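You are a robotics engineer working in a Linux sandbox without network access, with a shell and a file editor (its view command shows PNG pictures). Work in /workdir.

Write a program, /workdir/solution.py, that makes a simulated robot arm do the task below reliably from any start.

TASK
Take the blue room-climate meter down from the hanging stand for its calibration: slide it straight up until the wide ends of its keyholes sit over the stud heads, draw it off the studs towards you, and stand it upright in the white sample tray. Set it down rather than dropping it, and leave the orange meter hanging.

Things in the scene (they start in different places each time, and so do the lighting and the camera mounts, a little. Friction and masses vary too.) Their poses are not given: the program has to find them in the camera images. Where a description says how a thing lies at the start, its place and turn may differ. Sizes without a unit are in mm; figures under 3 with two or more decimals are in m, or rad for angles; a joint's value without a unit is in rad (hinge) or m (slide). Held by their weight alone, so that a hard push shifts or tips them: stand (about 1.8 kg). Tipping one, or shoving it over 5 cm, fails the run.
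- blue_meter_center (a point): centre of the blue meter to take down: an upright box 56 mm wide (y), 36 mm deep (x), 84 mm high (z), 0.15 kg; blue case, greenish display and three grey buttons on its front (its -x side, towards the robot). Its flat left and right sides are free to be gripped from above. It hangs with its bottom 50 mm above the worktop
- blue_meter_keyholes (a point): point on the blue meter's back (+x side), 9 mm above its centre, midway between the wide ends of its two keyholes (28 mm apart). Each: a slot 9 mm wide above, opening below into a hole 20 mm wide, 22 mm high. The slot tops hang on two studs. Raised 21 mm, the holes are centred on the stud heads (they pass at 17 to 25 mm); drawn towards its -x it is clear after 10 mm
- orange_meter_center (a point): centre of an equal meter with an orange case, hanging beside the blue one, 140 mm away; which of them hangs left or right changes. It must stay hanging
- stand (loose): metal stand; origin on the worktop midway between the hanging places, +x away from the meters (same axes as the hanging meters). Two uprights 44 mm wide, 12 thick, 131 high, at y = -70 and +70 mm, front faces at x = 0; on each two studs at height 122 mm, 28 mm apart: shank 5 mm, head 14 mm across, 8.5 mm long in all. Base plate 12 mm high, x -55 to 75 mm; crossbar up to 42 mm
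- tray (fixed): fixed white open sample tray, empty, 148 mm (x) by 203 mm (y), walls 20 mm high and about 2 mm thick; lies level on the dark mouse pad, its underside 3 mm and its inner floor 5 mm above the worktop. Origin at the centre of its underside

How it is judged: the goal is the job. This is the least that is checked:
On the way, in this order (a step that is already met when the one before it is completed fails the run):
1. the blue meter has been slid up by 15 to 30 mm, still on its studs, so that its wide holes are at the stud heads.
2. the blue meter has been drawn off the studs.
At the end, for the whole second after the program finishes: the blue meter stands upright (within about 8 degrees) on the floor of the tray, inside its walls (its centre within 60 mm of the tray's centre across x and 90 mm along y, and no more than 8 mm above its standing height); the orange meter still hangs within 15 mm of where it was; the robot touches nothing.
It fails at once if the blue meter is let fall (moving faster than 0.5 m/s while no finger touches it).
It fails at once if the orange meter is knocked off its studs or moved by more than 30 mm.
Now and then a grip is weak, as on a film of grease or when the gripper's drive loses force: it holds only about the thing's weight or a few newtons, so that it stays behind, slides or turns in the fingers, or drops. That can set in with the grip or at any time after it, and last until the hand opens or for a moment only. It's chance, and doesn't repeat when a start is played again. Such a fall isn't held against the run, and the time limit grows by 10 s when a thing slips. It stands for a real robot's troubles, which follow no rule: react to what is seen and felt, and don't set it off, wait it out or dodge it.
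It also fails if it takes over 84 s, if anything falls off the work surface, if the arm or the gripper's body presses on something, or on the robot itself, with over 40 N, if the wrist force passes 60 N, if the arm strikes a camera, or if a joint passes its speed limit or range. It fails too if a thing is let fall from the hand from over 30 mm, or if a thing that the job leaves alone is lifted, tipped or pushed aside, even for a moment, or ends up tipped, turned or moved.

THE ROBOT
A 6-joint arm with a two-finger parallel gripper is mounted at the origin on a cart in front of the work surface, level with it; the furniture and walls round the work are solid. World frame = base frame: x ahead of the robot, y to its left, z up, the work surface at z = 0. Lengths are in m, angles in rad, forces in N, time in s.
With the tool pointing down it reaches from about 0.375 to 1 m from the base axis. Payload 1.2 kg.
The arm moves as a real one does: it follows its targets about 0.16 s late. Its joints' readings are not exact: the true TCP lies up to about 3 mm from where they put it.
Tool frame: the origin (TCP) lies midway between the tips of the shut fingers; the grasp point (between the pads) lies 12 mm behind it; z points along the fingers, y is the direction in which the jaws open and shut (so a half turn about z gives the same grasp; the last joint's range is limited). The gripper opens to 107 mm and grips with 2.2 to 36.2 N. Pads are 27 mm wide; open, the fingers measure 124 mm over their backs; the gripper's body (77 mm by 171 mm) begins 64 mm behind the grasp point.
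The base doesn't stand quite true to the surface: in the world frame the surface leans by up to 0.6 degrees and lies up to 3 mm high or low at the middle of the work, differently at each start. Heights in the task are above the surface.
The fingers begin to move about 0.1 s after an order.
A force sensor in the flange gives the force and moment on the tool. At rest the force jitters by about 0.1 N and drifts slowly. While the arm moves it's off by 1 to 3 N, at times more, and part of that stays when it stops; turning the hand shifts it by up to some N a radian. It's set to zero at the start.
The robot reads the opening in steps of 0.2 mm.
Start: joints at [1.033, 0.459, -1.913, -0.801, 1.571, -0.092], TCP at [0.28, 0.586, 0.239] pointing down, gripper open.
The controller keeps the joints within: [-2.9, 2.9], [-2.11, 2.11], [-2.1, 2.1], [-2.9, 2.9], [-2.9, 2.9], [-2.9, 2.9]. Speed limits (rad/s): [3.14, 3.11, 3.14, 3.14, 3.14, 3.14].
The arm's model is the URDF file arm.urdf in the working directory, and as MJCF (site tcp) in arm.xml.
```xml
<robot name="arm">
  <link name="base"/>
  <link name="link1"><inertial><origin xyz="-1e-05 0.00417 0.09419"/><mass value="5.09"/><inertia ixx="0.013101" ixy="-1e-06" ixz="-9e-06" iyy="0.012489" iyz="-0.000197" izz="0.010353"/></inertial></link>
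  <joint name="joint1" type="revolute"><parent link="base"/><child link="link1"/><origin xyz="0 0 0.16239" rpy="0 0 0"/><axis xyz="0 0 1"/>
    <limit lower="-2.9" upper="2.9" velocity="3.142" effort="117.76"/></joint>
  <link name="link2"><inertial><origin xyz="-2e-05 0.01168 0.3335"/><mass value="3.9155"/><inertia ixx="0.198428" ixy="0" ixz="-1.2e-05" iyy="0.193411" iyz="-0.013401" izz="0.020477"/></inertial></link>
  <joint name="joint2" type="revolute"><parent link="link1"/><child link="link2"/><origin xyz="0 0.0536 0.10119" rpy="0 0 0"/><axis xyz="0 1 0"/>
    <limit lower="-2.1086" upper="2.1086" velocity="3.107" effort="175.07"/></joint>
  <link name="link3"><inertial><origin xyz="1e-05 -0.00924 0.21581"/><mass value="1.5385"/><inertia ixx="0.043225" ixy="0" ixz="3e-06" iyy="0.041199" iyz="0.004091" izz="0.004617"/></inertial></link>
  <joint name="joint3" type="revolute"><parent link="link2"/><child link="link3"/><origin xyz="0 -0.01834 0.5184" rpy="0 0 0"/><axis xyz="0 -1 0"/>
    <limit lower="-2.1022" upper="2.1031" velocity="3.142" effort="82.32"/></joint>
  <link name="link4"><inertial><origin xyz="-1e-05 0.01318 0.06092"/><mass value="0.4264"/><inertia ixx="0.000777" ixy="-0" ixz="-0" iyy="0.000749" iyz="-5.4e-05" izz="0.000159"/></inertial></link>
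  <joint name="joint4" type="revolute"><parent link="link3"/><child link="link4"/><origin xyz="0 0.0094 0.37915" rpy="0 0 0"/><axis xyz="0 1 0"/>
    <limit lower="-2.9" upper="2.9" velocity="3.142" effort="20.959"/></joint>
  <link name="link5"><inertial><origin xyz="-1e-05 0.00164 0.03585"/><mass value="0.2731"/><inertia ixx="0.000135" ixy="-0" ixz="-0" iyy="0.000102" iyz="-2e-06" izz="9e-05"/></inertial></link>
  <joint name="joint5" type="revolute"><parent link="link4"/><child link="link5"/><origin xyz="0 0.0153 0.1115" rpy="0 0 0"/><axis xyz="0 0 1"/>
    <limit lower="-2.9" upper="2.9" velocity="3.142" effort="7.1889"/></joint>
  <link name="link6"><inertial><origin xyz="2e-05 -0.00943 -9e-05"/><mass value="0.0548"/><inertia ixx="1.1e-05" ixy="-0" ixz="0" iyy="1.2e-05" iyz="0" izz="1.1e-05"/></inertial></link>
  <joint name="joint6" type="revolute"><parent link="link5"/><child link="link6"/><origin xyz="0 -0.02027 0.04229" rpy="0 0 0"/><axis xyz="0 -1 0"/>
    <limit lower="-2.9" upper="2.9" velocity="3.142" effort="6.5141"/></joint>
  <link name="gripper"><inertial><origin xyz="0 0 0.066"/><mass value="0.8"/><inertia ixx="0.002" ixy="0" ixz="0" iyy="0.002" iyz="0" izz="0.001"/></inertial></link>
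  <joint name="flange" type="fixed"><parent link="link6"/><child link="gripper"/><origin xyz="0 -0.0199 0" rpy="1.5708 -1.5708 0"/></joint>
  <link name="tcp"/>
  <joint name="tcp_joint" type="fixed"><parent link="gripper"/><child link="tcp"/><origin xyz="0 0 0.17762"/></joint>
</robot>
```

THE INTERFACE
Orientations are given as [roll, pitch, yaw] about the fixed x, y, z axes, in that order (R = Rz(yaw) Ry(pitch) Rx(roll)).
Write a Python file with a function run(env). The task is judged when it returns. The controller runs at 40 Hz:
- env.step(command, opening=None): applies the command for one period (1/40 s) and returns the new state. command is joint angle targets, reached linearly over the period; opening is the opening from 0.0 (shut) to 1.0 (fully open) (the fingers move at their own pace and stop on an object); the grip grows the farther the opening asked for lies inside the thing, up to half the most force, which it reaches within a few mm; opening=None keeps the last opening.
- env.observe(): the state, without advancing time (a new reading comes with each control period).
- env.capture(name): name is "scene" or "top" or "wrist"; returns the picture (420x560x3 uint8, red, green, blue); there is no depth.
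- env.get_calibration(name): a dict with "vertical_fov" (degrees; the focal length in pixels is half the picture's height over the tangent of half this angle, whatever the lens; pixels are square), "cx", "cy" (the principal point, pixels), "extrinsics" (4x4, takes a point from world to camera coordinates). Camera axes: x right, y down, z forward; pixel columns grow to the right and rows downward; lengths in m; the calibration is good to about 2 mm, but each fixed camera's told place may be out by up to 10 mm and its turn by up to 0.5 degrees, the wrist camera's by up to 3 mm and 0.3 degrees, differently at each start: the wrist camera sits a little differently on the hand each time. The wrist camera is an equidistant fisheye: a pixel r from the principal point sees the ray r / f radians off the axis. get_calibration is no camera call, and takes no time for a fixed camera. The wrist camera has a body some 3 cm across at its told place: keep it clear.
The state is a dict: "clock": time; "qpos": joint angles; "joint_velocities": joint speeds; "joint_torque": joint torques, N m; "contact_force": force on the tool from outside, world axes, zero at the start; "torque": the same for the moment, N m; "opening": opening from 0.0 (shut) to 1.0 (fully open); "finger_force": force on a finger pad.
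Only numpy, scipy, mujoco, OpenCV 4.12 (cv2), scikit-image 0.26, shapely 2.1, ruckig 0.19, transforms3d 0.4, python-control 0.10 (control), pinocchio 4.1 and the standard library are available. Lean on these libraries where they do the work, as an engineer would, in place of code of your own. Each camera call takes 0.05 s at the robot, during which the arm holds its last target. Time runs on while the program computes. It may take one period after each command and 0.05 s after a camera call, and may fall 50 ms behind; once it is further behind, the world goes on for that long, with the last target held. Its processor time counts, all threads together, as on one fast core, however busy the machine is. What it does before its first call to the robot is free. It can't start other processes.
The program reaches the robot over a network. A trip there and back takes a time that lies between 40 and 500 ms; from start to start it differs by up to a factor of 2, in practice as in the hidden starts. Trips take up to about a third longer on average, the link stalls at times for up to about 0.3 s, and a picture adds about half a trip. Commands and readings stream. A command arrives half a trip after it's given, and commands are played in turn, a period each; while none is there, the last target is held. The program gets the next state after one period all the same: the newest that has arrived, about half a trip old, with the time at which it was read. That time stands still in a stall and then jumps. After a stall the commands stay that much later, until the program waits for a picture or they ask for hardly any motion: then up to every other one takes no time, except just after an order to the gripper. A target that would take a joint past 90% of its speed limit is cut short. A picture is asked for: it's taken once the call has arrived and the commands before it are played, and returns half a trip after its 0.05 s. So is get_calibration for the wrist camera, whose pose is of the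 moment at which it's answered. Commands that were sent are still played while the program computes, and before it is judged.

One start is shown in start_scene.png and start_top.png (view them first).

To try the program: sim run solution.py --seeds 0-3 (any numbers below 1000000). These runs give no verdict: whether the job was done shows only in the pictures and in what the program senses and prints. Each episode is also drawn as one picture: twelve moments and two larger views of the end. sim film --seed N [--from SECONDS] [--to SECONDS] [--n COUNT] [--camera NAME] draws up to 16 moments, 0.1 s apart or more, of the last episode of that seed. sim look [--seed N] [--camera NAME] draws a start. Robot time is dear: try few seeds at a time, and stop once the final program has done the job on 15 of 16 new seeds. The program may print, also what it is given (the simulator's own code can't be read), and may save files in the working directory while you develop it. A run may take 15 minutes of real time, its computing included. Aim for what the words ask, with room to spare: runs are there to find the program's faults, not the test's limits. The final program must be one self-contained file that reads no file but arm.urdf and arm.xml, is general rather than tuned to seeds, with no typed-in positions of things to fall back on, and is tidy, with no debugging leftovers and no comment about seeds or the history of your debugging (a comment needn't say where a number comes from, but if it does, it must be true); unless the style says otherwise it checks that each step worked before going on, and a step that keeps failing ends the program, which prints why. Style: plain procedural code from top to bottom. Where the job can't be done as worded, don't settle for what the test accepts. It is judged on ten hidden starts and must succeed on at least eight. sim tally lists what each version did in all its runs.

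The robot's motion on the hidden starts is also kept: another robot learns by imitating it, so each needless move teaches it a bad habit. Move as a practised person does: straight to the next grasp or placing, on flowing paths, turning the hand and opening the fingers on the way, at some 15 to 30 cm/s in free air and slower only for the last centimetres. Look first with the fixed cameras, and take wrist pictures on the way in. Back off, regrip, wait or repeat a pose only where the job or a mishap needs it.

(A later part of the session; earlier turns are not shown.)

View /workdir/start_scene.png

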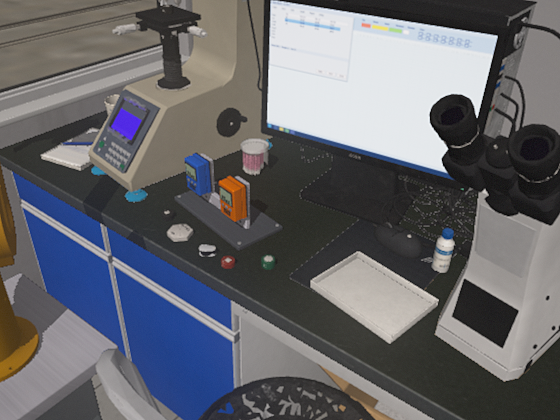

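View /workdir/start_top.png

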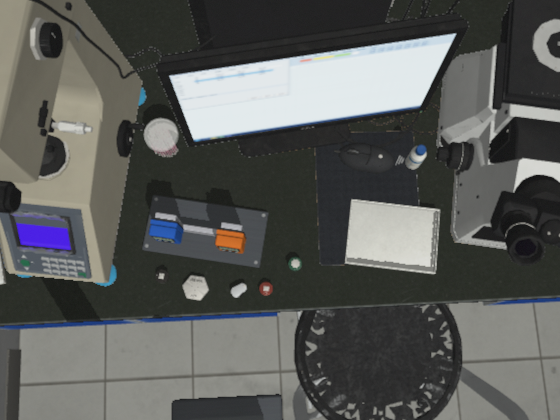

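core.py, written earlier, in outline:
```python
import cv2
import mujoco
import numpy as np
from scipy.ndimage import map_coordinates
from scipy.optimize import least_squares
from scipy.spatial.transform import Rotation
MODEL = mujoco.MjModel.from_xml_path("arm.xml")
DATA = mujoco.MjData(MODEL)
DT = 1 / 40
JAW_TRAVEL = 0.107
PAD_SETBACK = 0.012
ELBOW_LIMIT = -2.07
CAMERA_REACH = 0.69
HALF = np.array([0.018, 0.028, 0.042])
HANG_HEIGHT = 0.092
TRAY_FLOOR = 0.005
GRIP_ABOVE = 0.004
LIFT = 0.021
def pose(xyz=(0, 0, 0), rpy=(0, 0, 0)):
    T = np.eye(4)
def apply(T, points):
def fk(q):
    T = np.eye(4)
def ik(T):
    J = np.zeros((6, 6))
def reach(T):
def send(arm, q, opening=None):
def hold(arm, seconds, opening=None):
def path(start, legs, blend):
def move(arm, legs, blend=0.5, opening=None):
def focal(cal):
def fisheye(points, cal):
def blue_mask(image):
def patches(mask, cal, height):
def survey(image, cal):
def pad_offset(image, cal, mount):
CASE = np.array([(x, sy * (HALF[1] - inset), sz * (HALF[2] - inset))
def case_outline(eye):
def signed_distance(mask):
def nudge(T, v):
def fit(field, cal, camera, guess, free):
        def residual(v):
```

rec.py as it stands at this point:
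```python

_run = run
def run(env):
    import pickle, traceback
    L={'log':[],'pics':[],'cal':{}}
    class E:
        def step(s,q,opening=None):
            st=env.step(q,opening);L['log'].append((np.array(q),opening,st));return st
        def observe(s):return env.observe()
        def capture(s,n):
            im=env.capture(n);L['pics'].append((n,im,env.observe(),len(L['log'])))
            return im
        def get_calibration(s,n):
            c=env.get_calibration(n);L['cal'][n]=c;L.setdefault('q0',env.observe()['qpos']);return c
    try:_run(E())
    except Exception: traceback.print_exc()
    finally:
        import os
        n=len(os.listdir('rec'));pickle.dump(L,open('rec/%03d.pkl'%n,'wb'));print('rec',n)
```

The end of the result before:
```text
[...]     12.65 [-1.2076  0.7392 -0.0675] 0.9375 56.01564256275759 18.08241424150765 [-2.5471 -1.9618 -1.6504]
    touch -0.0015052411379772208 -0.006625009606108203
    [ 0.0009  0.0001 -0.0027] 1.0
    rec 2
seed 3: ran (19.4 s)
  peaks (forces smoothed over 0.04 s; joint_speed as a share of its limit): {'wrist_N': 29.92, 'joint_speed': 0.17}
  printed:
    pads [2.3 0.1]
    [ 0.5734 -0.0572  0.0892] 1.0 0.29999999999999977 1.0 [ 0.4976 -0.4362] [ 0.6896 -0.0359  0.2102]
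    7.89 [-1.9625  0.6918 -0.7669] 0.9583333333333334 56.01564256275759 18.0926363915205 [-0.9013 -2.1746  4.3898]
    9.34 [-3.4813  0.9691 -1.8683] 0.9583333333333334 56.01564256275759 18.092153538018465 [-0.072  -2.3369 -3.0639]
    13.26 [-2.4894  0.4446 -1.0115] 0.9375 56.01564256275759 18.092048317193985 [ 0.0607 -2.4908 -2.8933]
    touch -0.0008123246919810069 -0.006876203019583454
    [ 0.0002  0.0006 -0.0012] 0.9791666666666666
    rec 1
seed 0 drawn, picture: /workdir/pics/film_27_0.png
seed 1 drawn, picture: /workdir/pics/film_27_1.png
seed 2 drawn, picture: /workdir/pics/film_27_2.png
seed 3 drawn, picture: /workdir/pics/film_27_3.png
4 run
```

```bash
cd /workdir; cat > pl.py <<'E'
from core import *
import pickle,sys
ids=[int(a) for a in sys.argv[1:]];rows=[];pics=[]
for n in ids:
    L=pickle.load(open('rec/%03d.pkl'%n,'rb'));S=[l[2] for l in L['log']];t=np.array([s['clock'] for s in S])
    im=np.full((400,1800,3),255,np.uint8);t0=4;k=1800/(t[-1]-t0)
    for y in range(-30,31,10):cv2.line(im,(0,200-y*6),(1800,200-y*6),(210,)*3)
    for x in range(t0,int(t[-1])+1):cv2.putText(im,str(x),(int((x-t0)*k),395),0,.4,(0,0,0))
    def dr(y,c):cv2.polylines(im,[np.c_[(t-t0)*k,200-6*np.array(y)].astype(np.int32)],False,c,1,16)
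    for i,c in enumerate([(0,0,255),(0,160,0),(255,0,0)]):dr([s['contact_force'][i] for s in S],c)
    dr([s['finger_force'] for s in S],(0,0,0));dr([s['opening']*30 for s in S],(200,0,200));dr([fk(s['qpos'])[2,3]*300-50 for s in S],(0,180,200));dr([fk(s['qpos'])[0,3]*200-135 for s in S],(130,130,130))
    rows.append(im);pics.append(np.hstack([p[1] for p in L['pics'] if p[0]=='wrist'][1:5]))
cv2.imwrite('m.png',np.vstack(rows))
w=min(p.shape[1] for p in pics);cv2.imwrite('m2.png',np.vstack([p[:,:w] for p in pics])[...,::-1])
E
python3 pl.py 0 1 2 3
```

View /workdir/m.png

View /workdir/m2.png

View /workdir/pics/film_27_1.png

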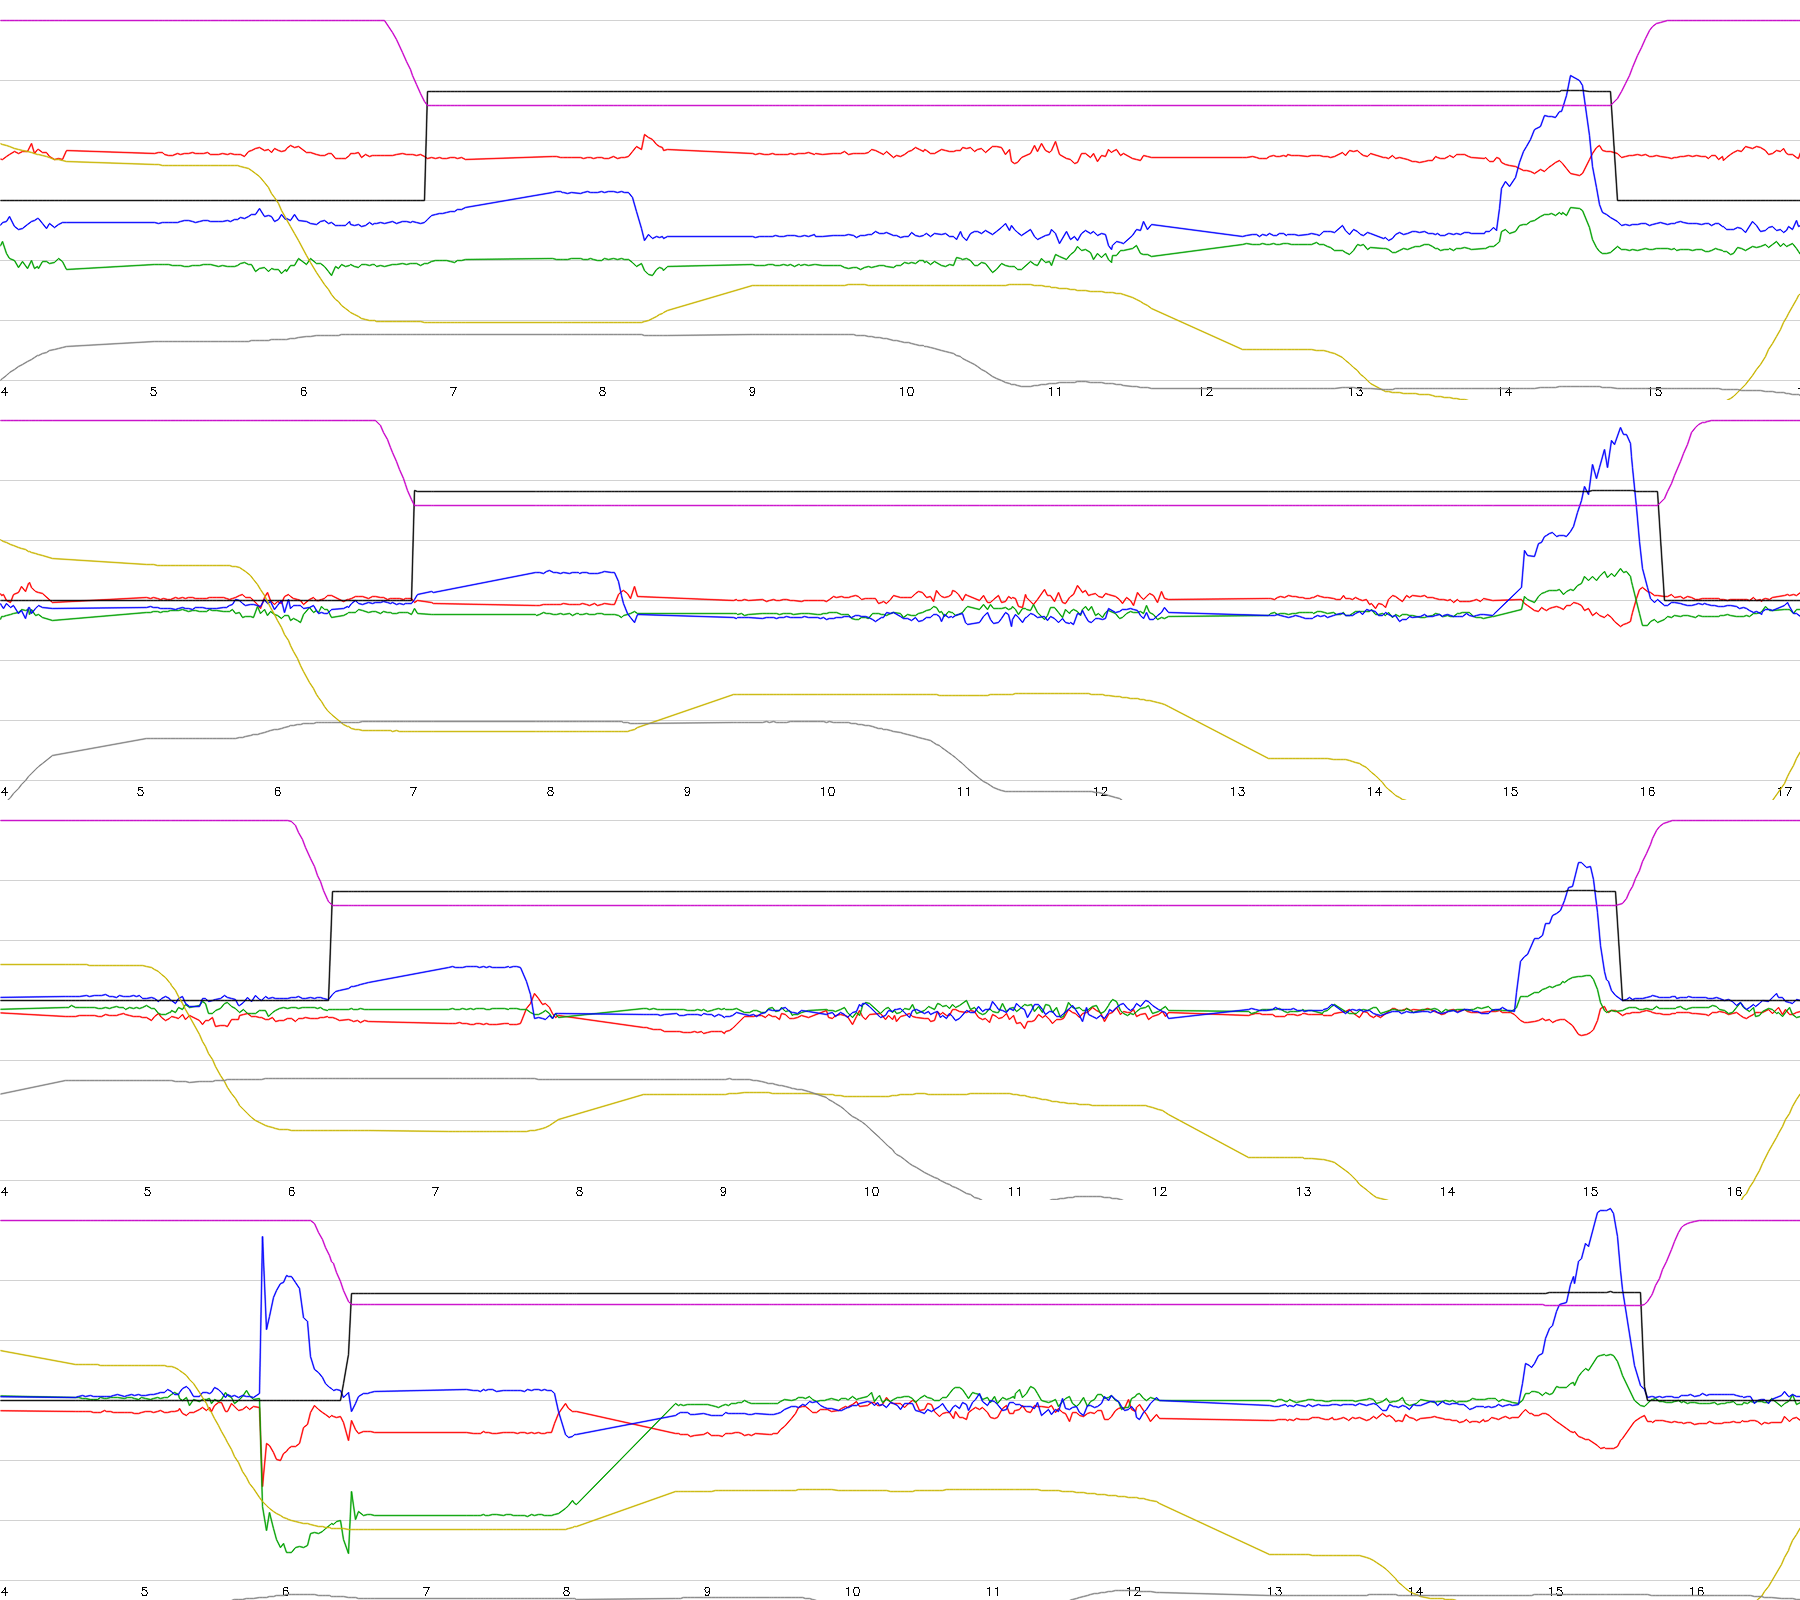

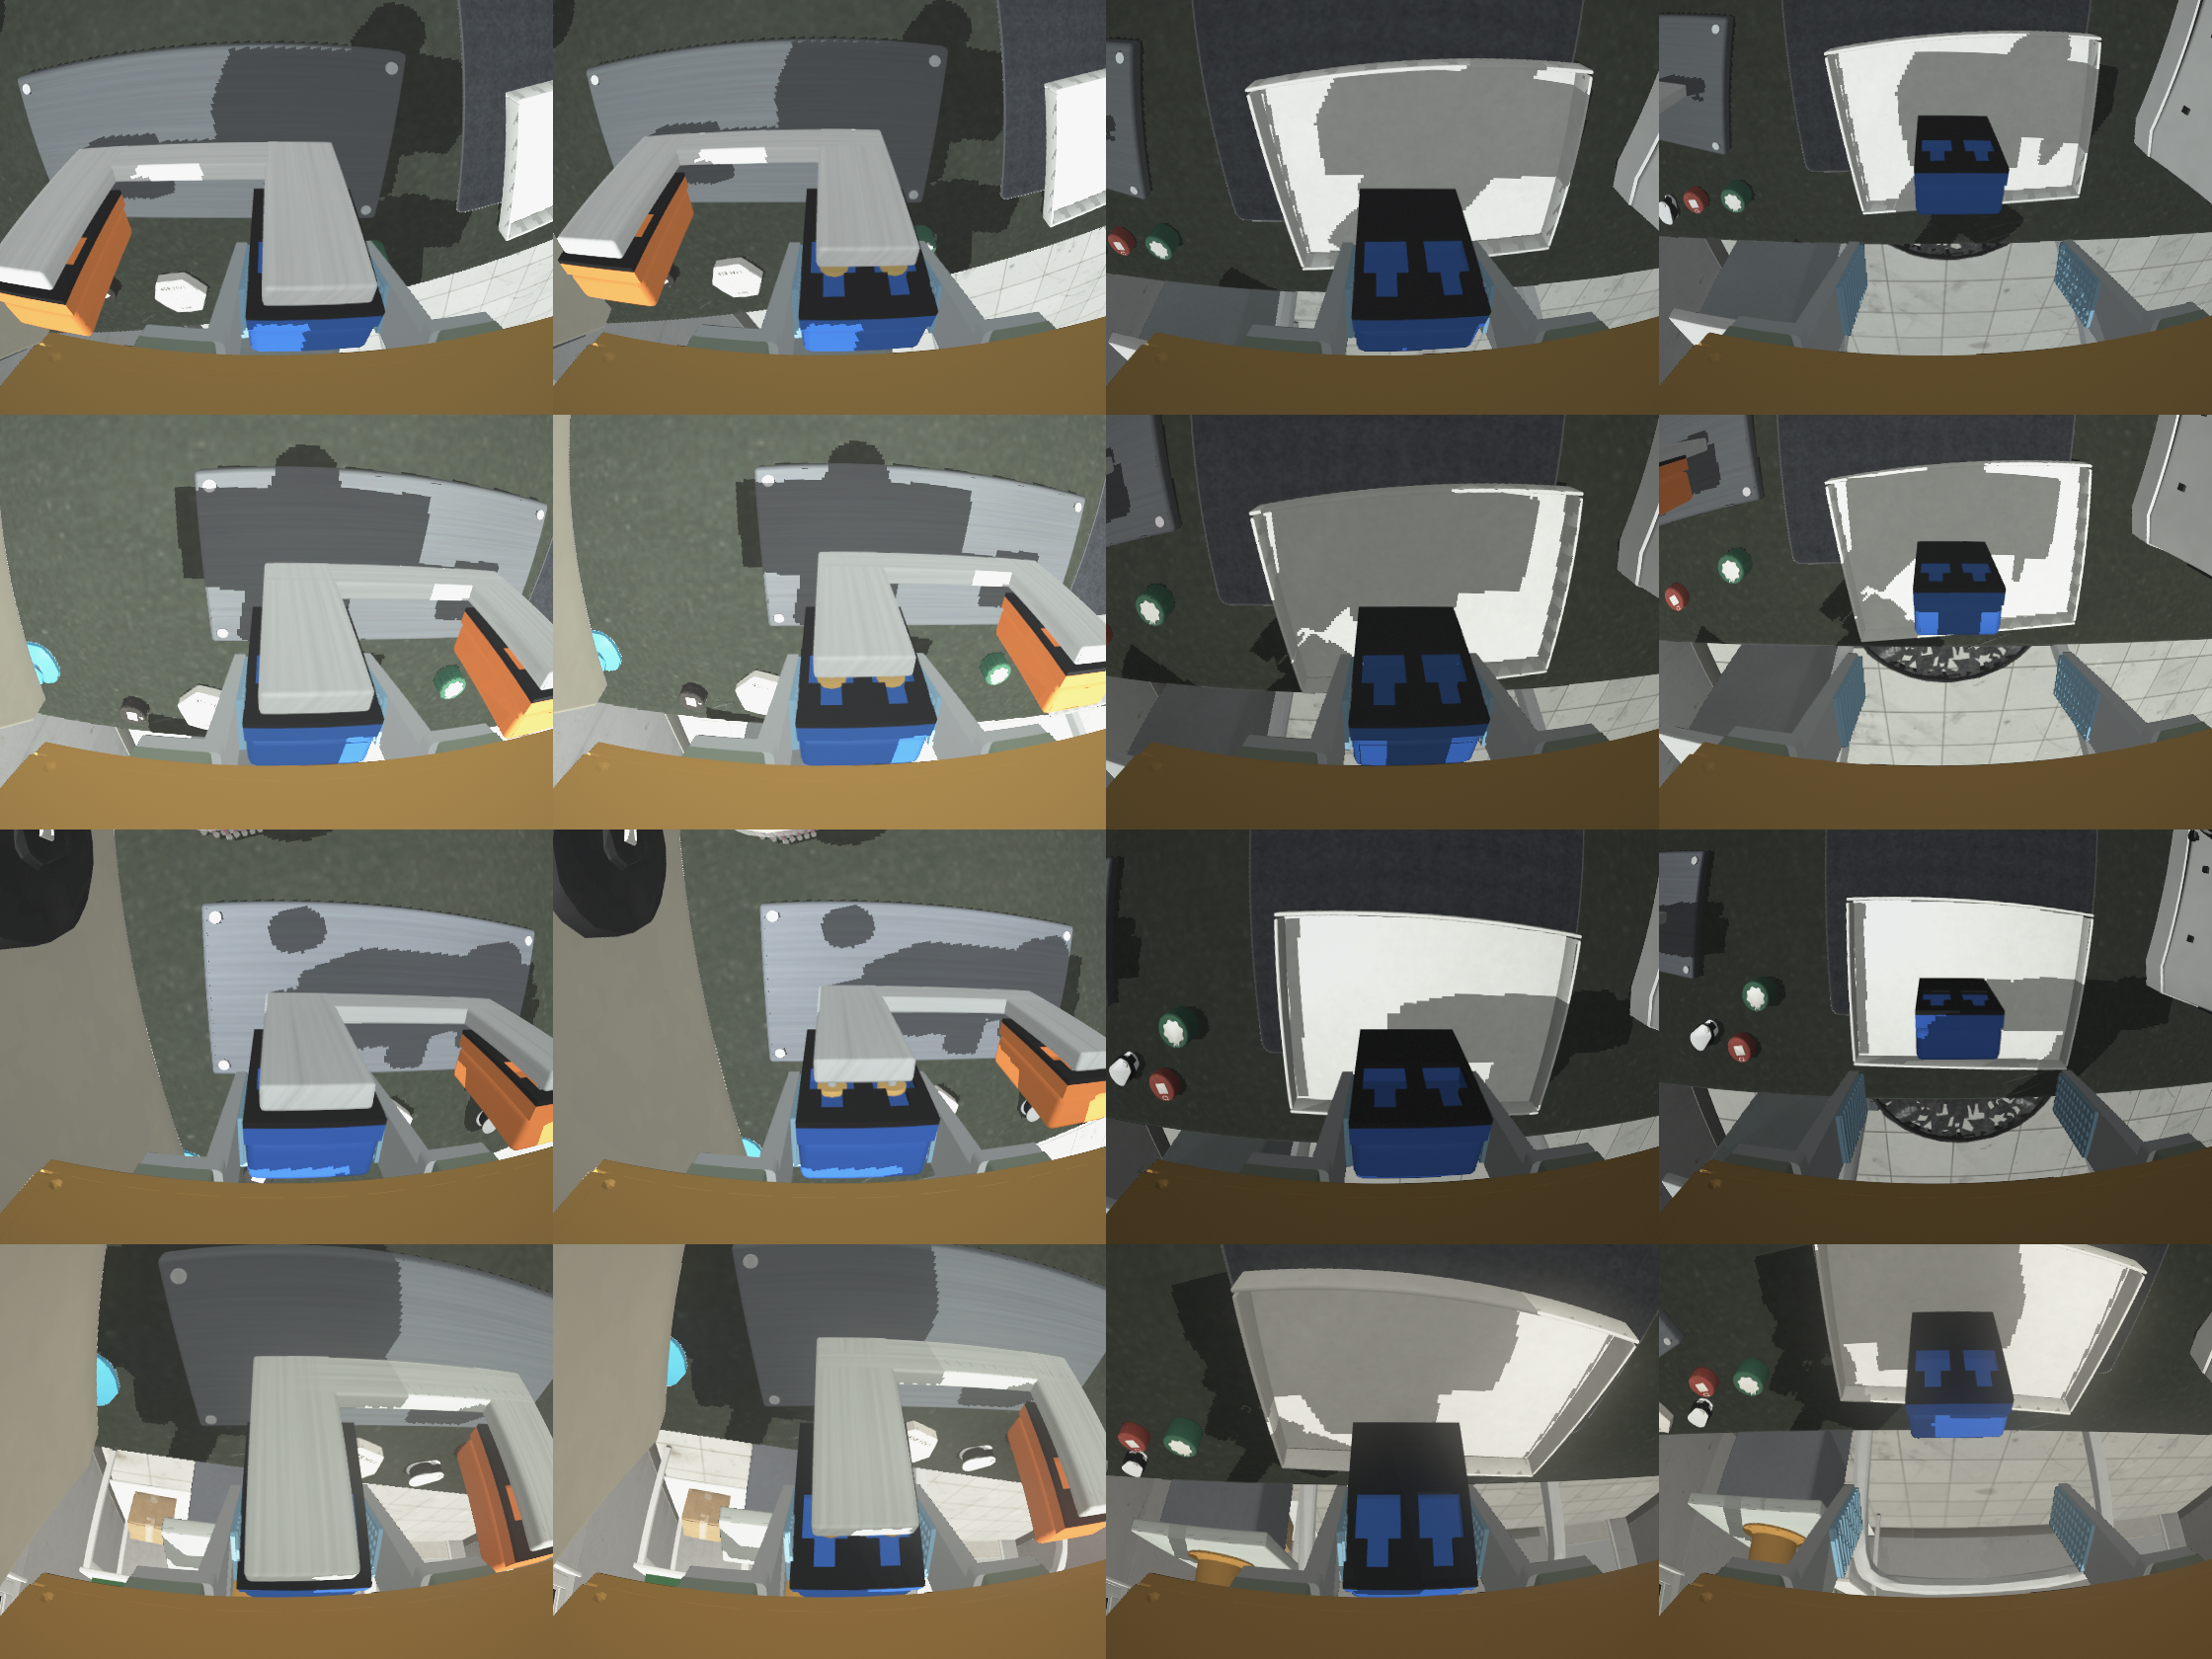

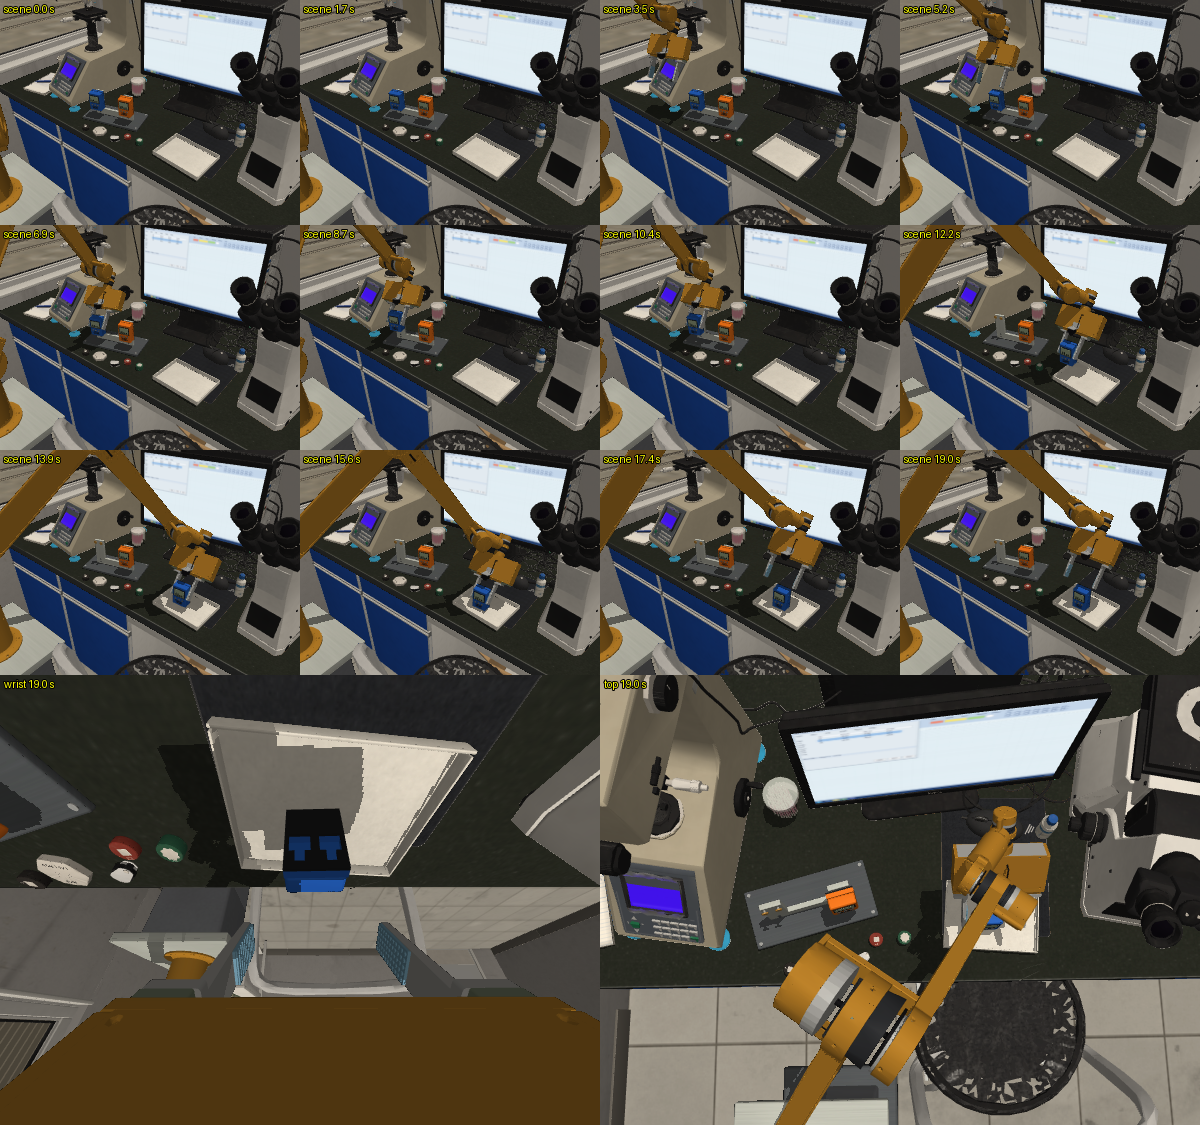

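```bash
cd /workdir; cat core.py > probe4.py; cat >> probe4.py <<'E'
def run(env):
    import pickle
    arm={"env":env,"q":env.observe()["qpos"].copy()};P=[]
    def pic(*ns):
        hold(arm,.3)
        for n in ns:P.append((n,env.capture(n),env.get_calibration(n),env.observe()['qpos']))
    via=reach(pose((.39,.16,.225),(np.pi,.6,.3)))
    move(arm,[(via,.3),(reach(pose((.5,.03,.23),(np.pi,.4,.1))),.25)],.7);pic('wrist')
    move(arm,[(reach(pose((.5,-.1,.3),(np.pi,.2,0))),.25),(reach(pose((.3,-.35,.36),(np.pi,0,-.9))),.3)]);pic('scene','top')
    move(arm,[(reach(pose((.3,-.35,.36),(np.pi,0,.67))),.3)]);pic('scene','top')
    pickle.dump(P,open('data/hand.pkl','wb'))
E
sim run probe4.py --seeds 1; cat > v11.py <<'E'
from core import *
import pickle
P=pickle.load(open('data/hand.pkl','rb'));out=[]
for n,im,c,q in P[1:]:
    big=cv2.resize(im,None,fx=3,fy=3,interpolation=cv2.INTER_CUBIC);T=c['extrinsics']@fk(q)
    pr=lambda p:(lambda x:np.round((x[:,:2]/x[:,2:]*focal(c)+(c['cx'],c['cy']))*3+1).astype(np.int32))(apply(T,np.array(p)))
    for z in(-.064,-.114,-.164):cv2.polylines(big,[pr([(.0385,.0855,z),(-.0385,.0855,z),(-.0385,-.0855,z),(.0385,-.0855,z)])],True,(255,0,0))
    cv2.circle(big,tuple(pr([(.077,-.015,-.146)])[0]),4,(0,255,0))
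    m=pr([(0,0,-.1)])[0];big=cv2.copyMakeBorder(big,400,400,400,400,0);out.append(big[m[1]:m[1]+800,m[0]:m[0]+800])
cv2.imwrite('m.png',np.vstack([np.hstack(out[::2]),np.hstack(out[1::2])])[...,::-1])
cv2.imwrite('m2.png',cv2.resize(P[0][1],None,fx=2,fy=2)[...,::-1])
E
python3 v11.py
```

View /workdir/m.png

View /workdir/m2.png

```text
seed 1: stopped at 8.16 s: the program stopped with an error, or used up its computing time (8.16 s)
  peaks (forces smoothed over 0.04 s; joint_speed as a share of its limit): {'wrist_N': 0.86, 'joint_speed': 0.2}
  printed:
    Traceback (most recent call last):
      File "/workdir/probe4.py", line 186, in run
        move(arm,[(reach(pose((.3,-.35,.36),(np.pi,0,.67))),.3)]);pic('scene','top')
                   ~~~~~^^^^^^^^^^^^^^^^^^^^^^^^^^^^^^^^^^^
      File "/workdir/probe4.py", line 59, in reach
        raise RuntimeError("out of reach")
    RuntimeError: out of reach
seed 1 drawn, picture: /workdir/pics/film_28_1.png
1 run
Traceback (most recent call last):
  File "/workdir/v11.py", line 3, in <module>
    P=pickle.load(open('data/hand.pkl','rb'));out=[]
                  ~~~~^^^^^^^^^^^^^^^^^^^^^^
FileNotFoundError: [Errno 2] No such file or directory: 'data/hand.pkl'
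```

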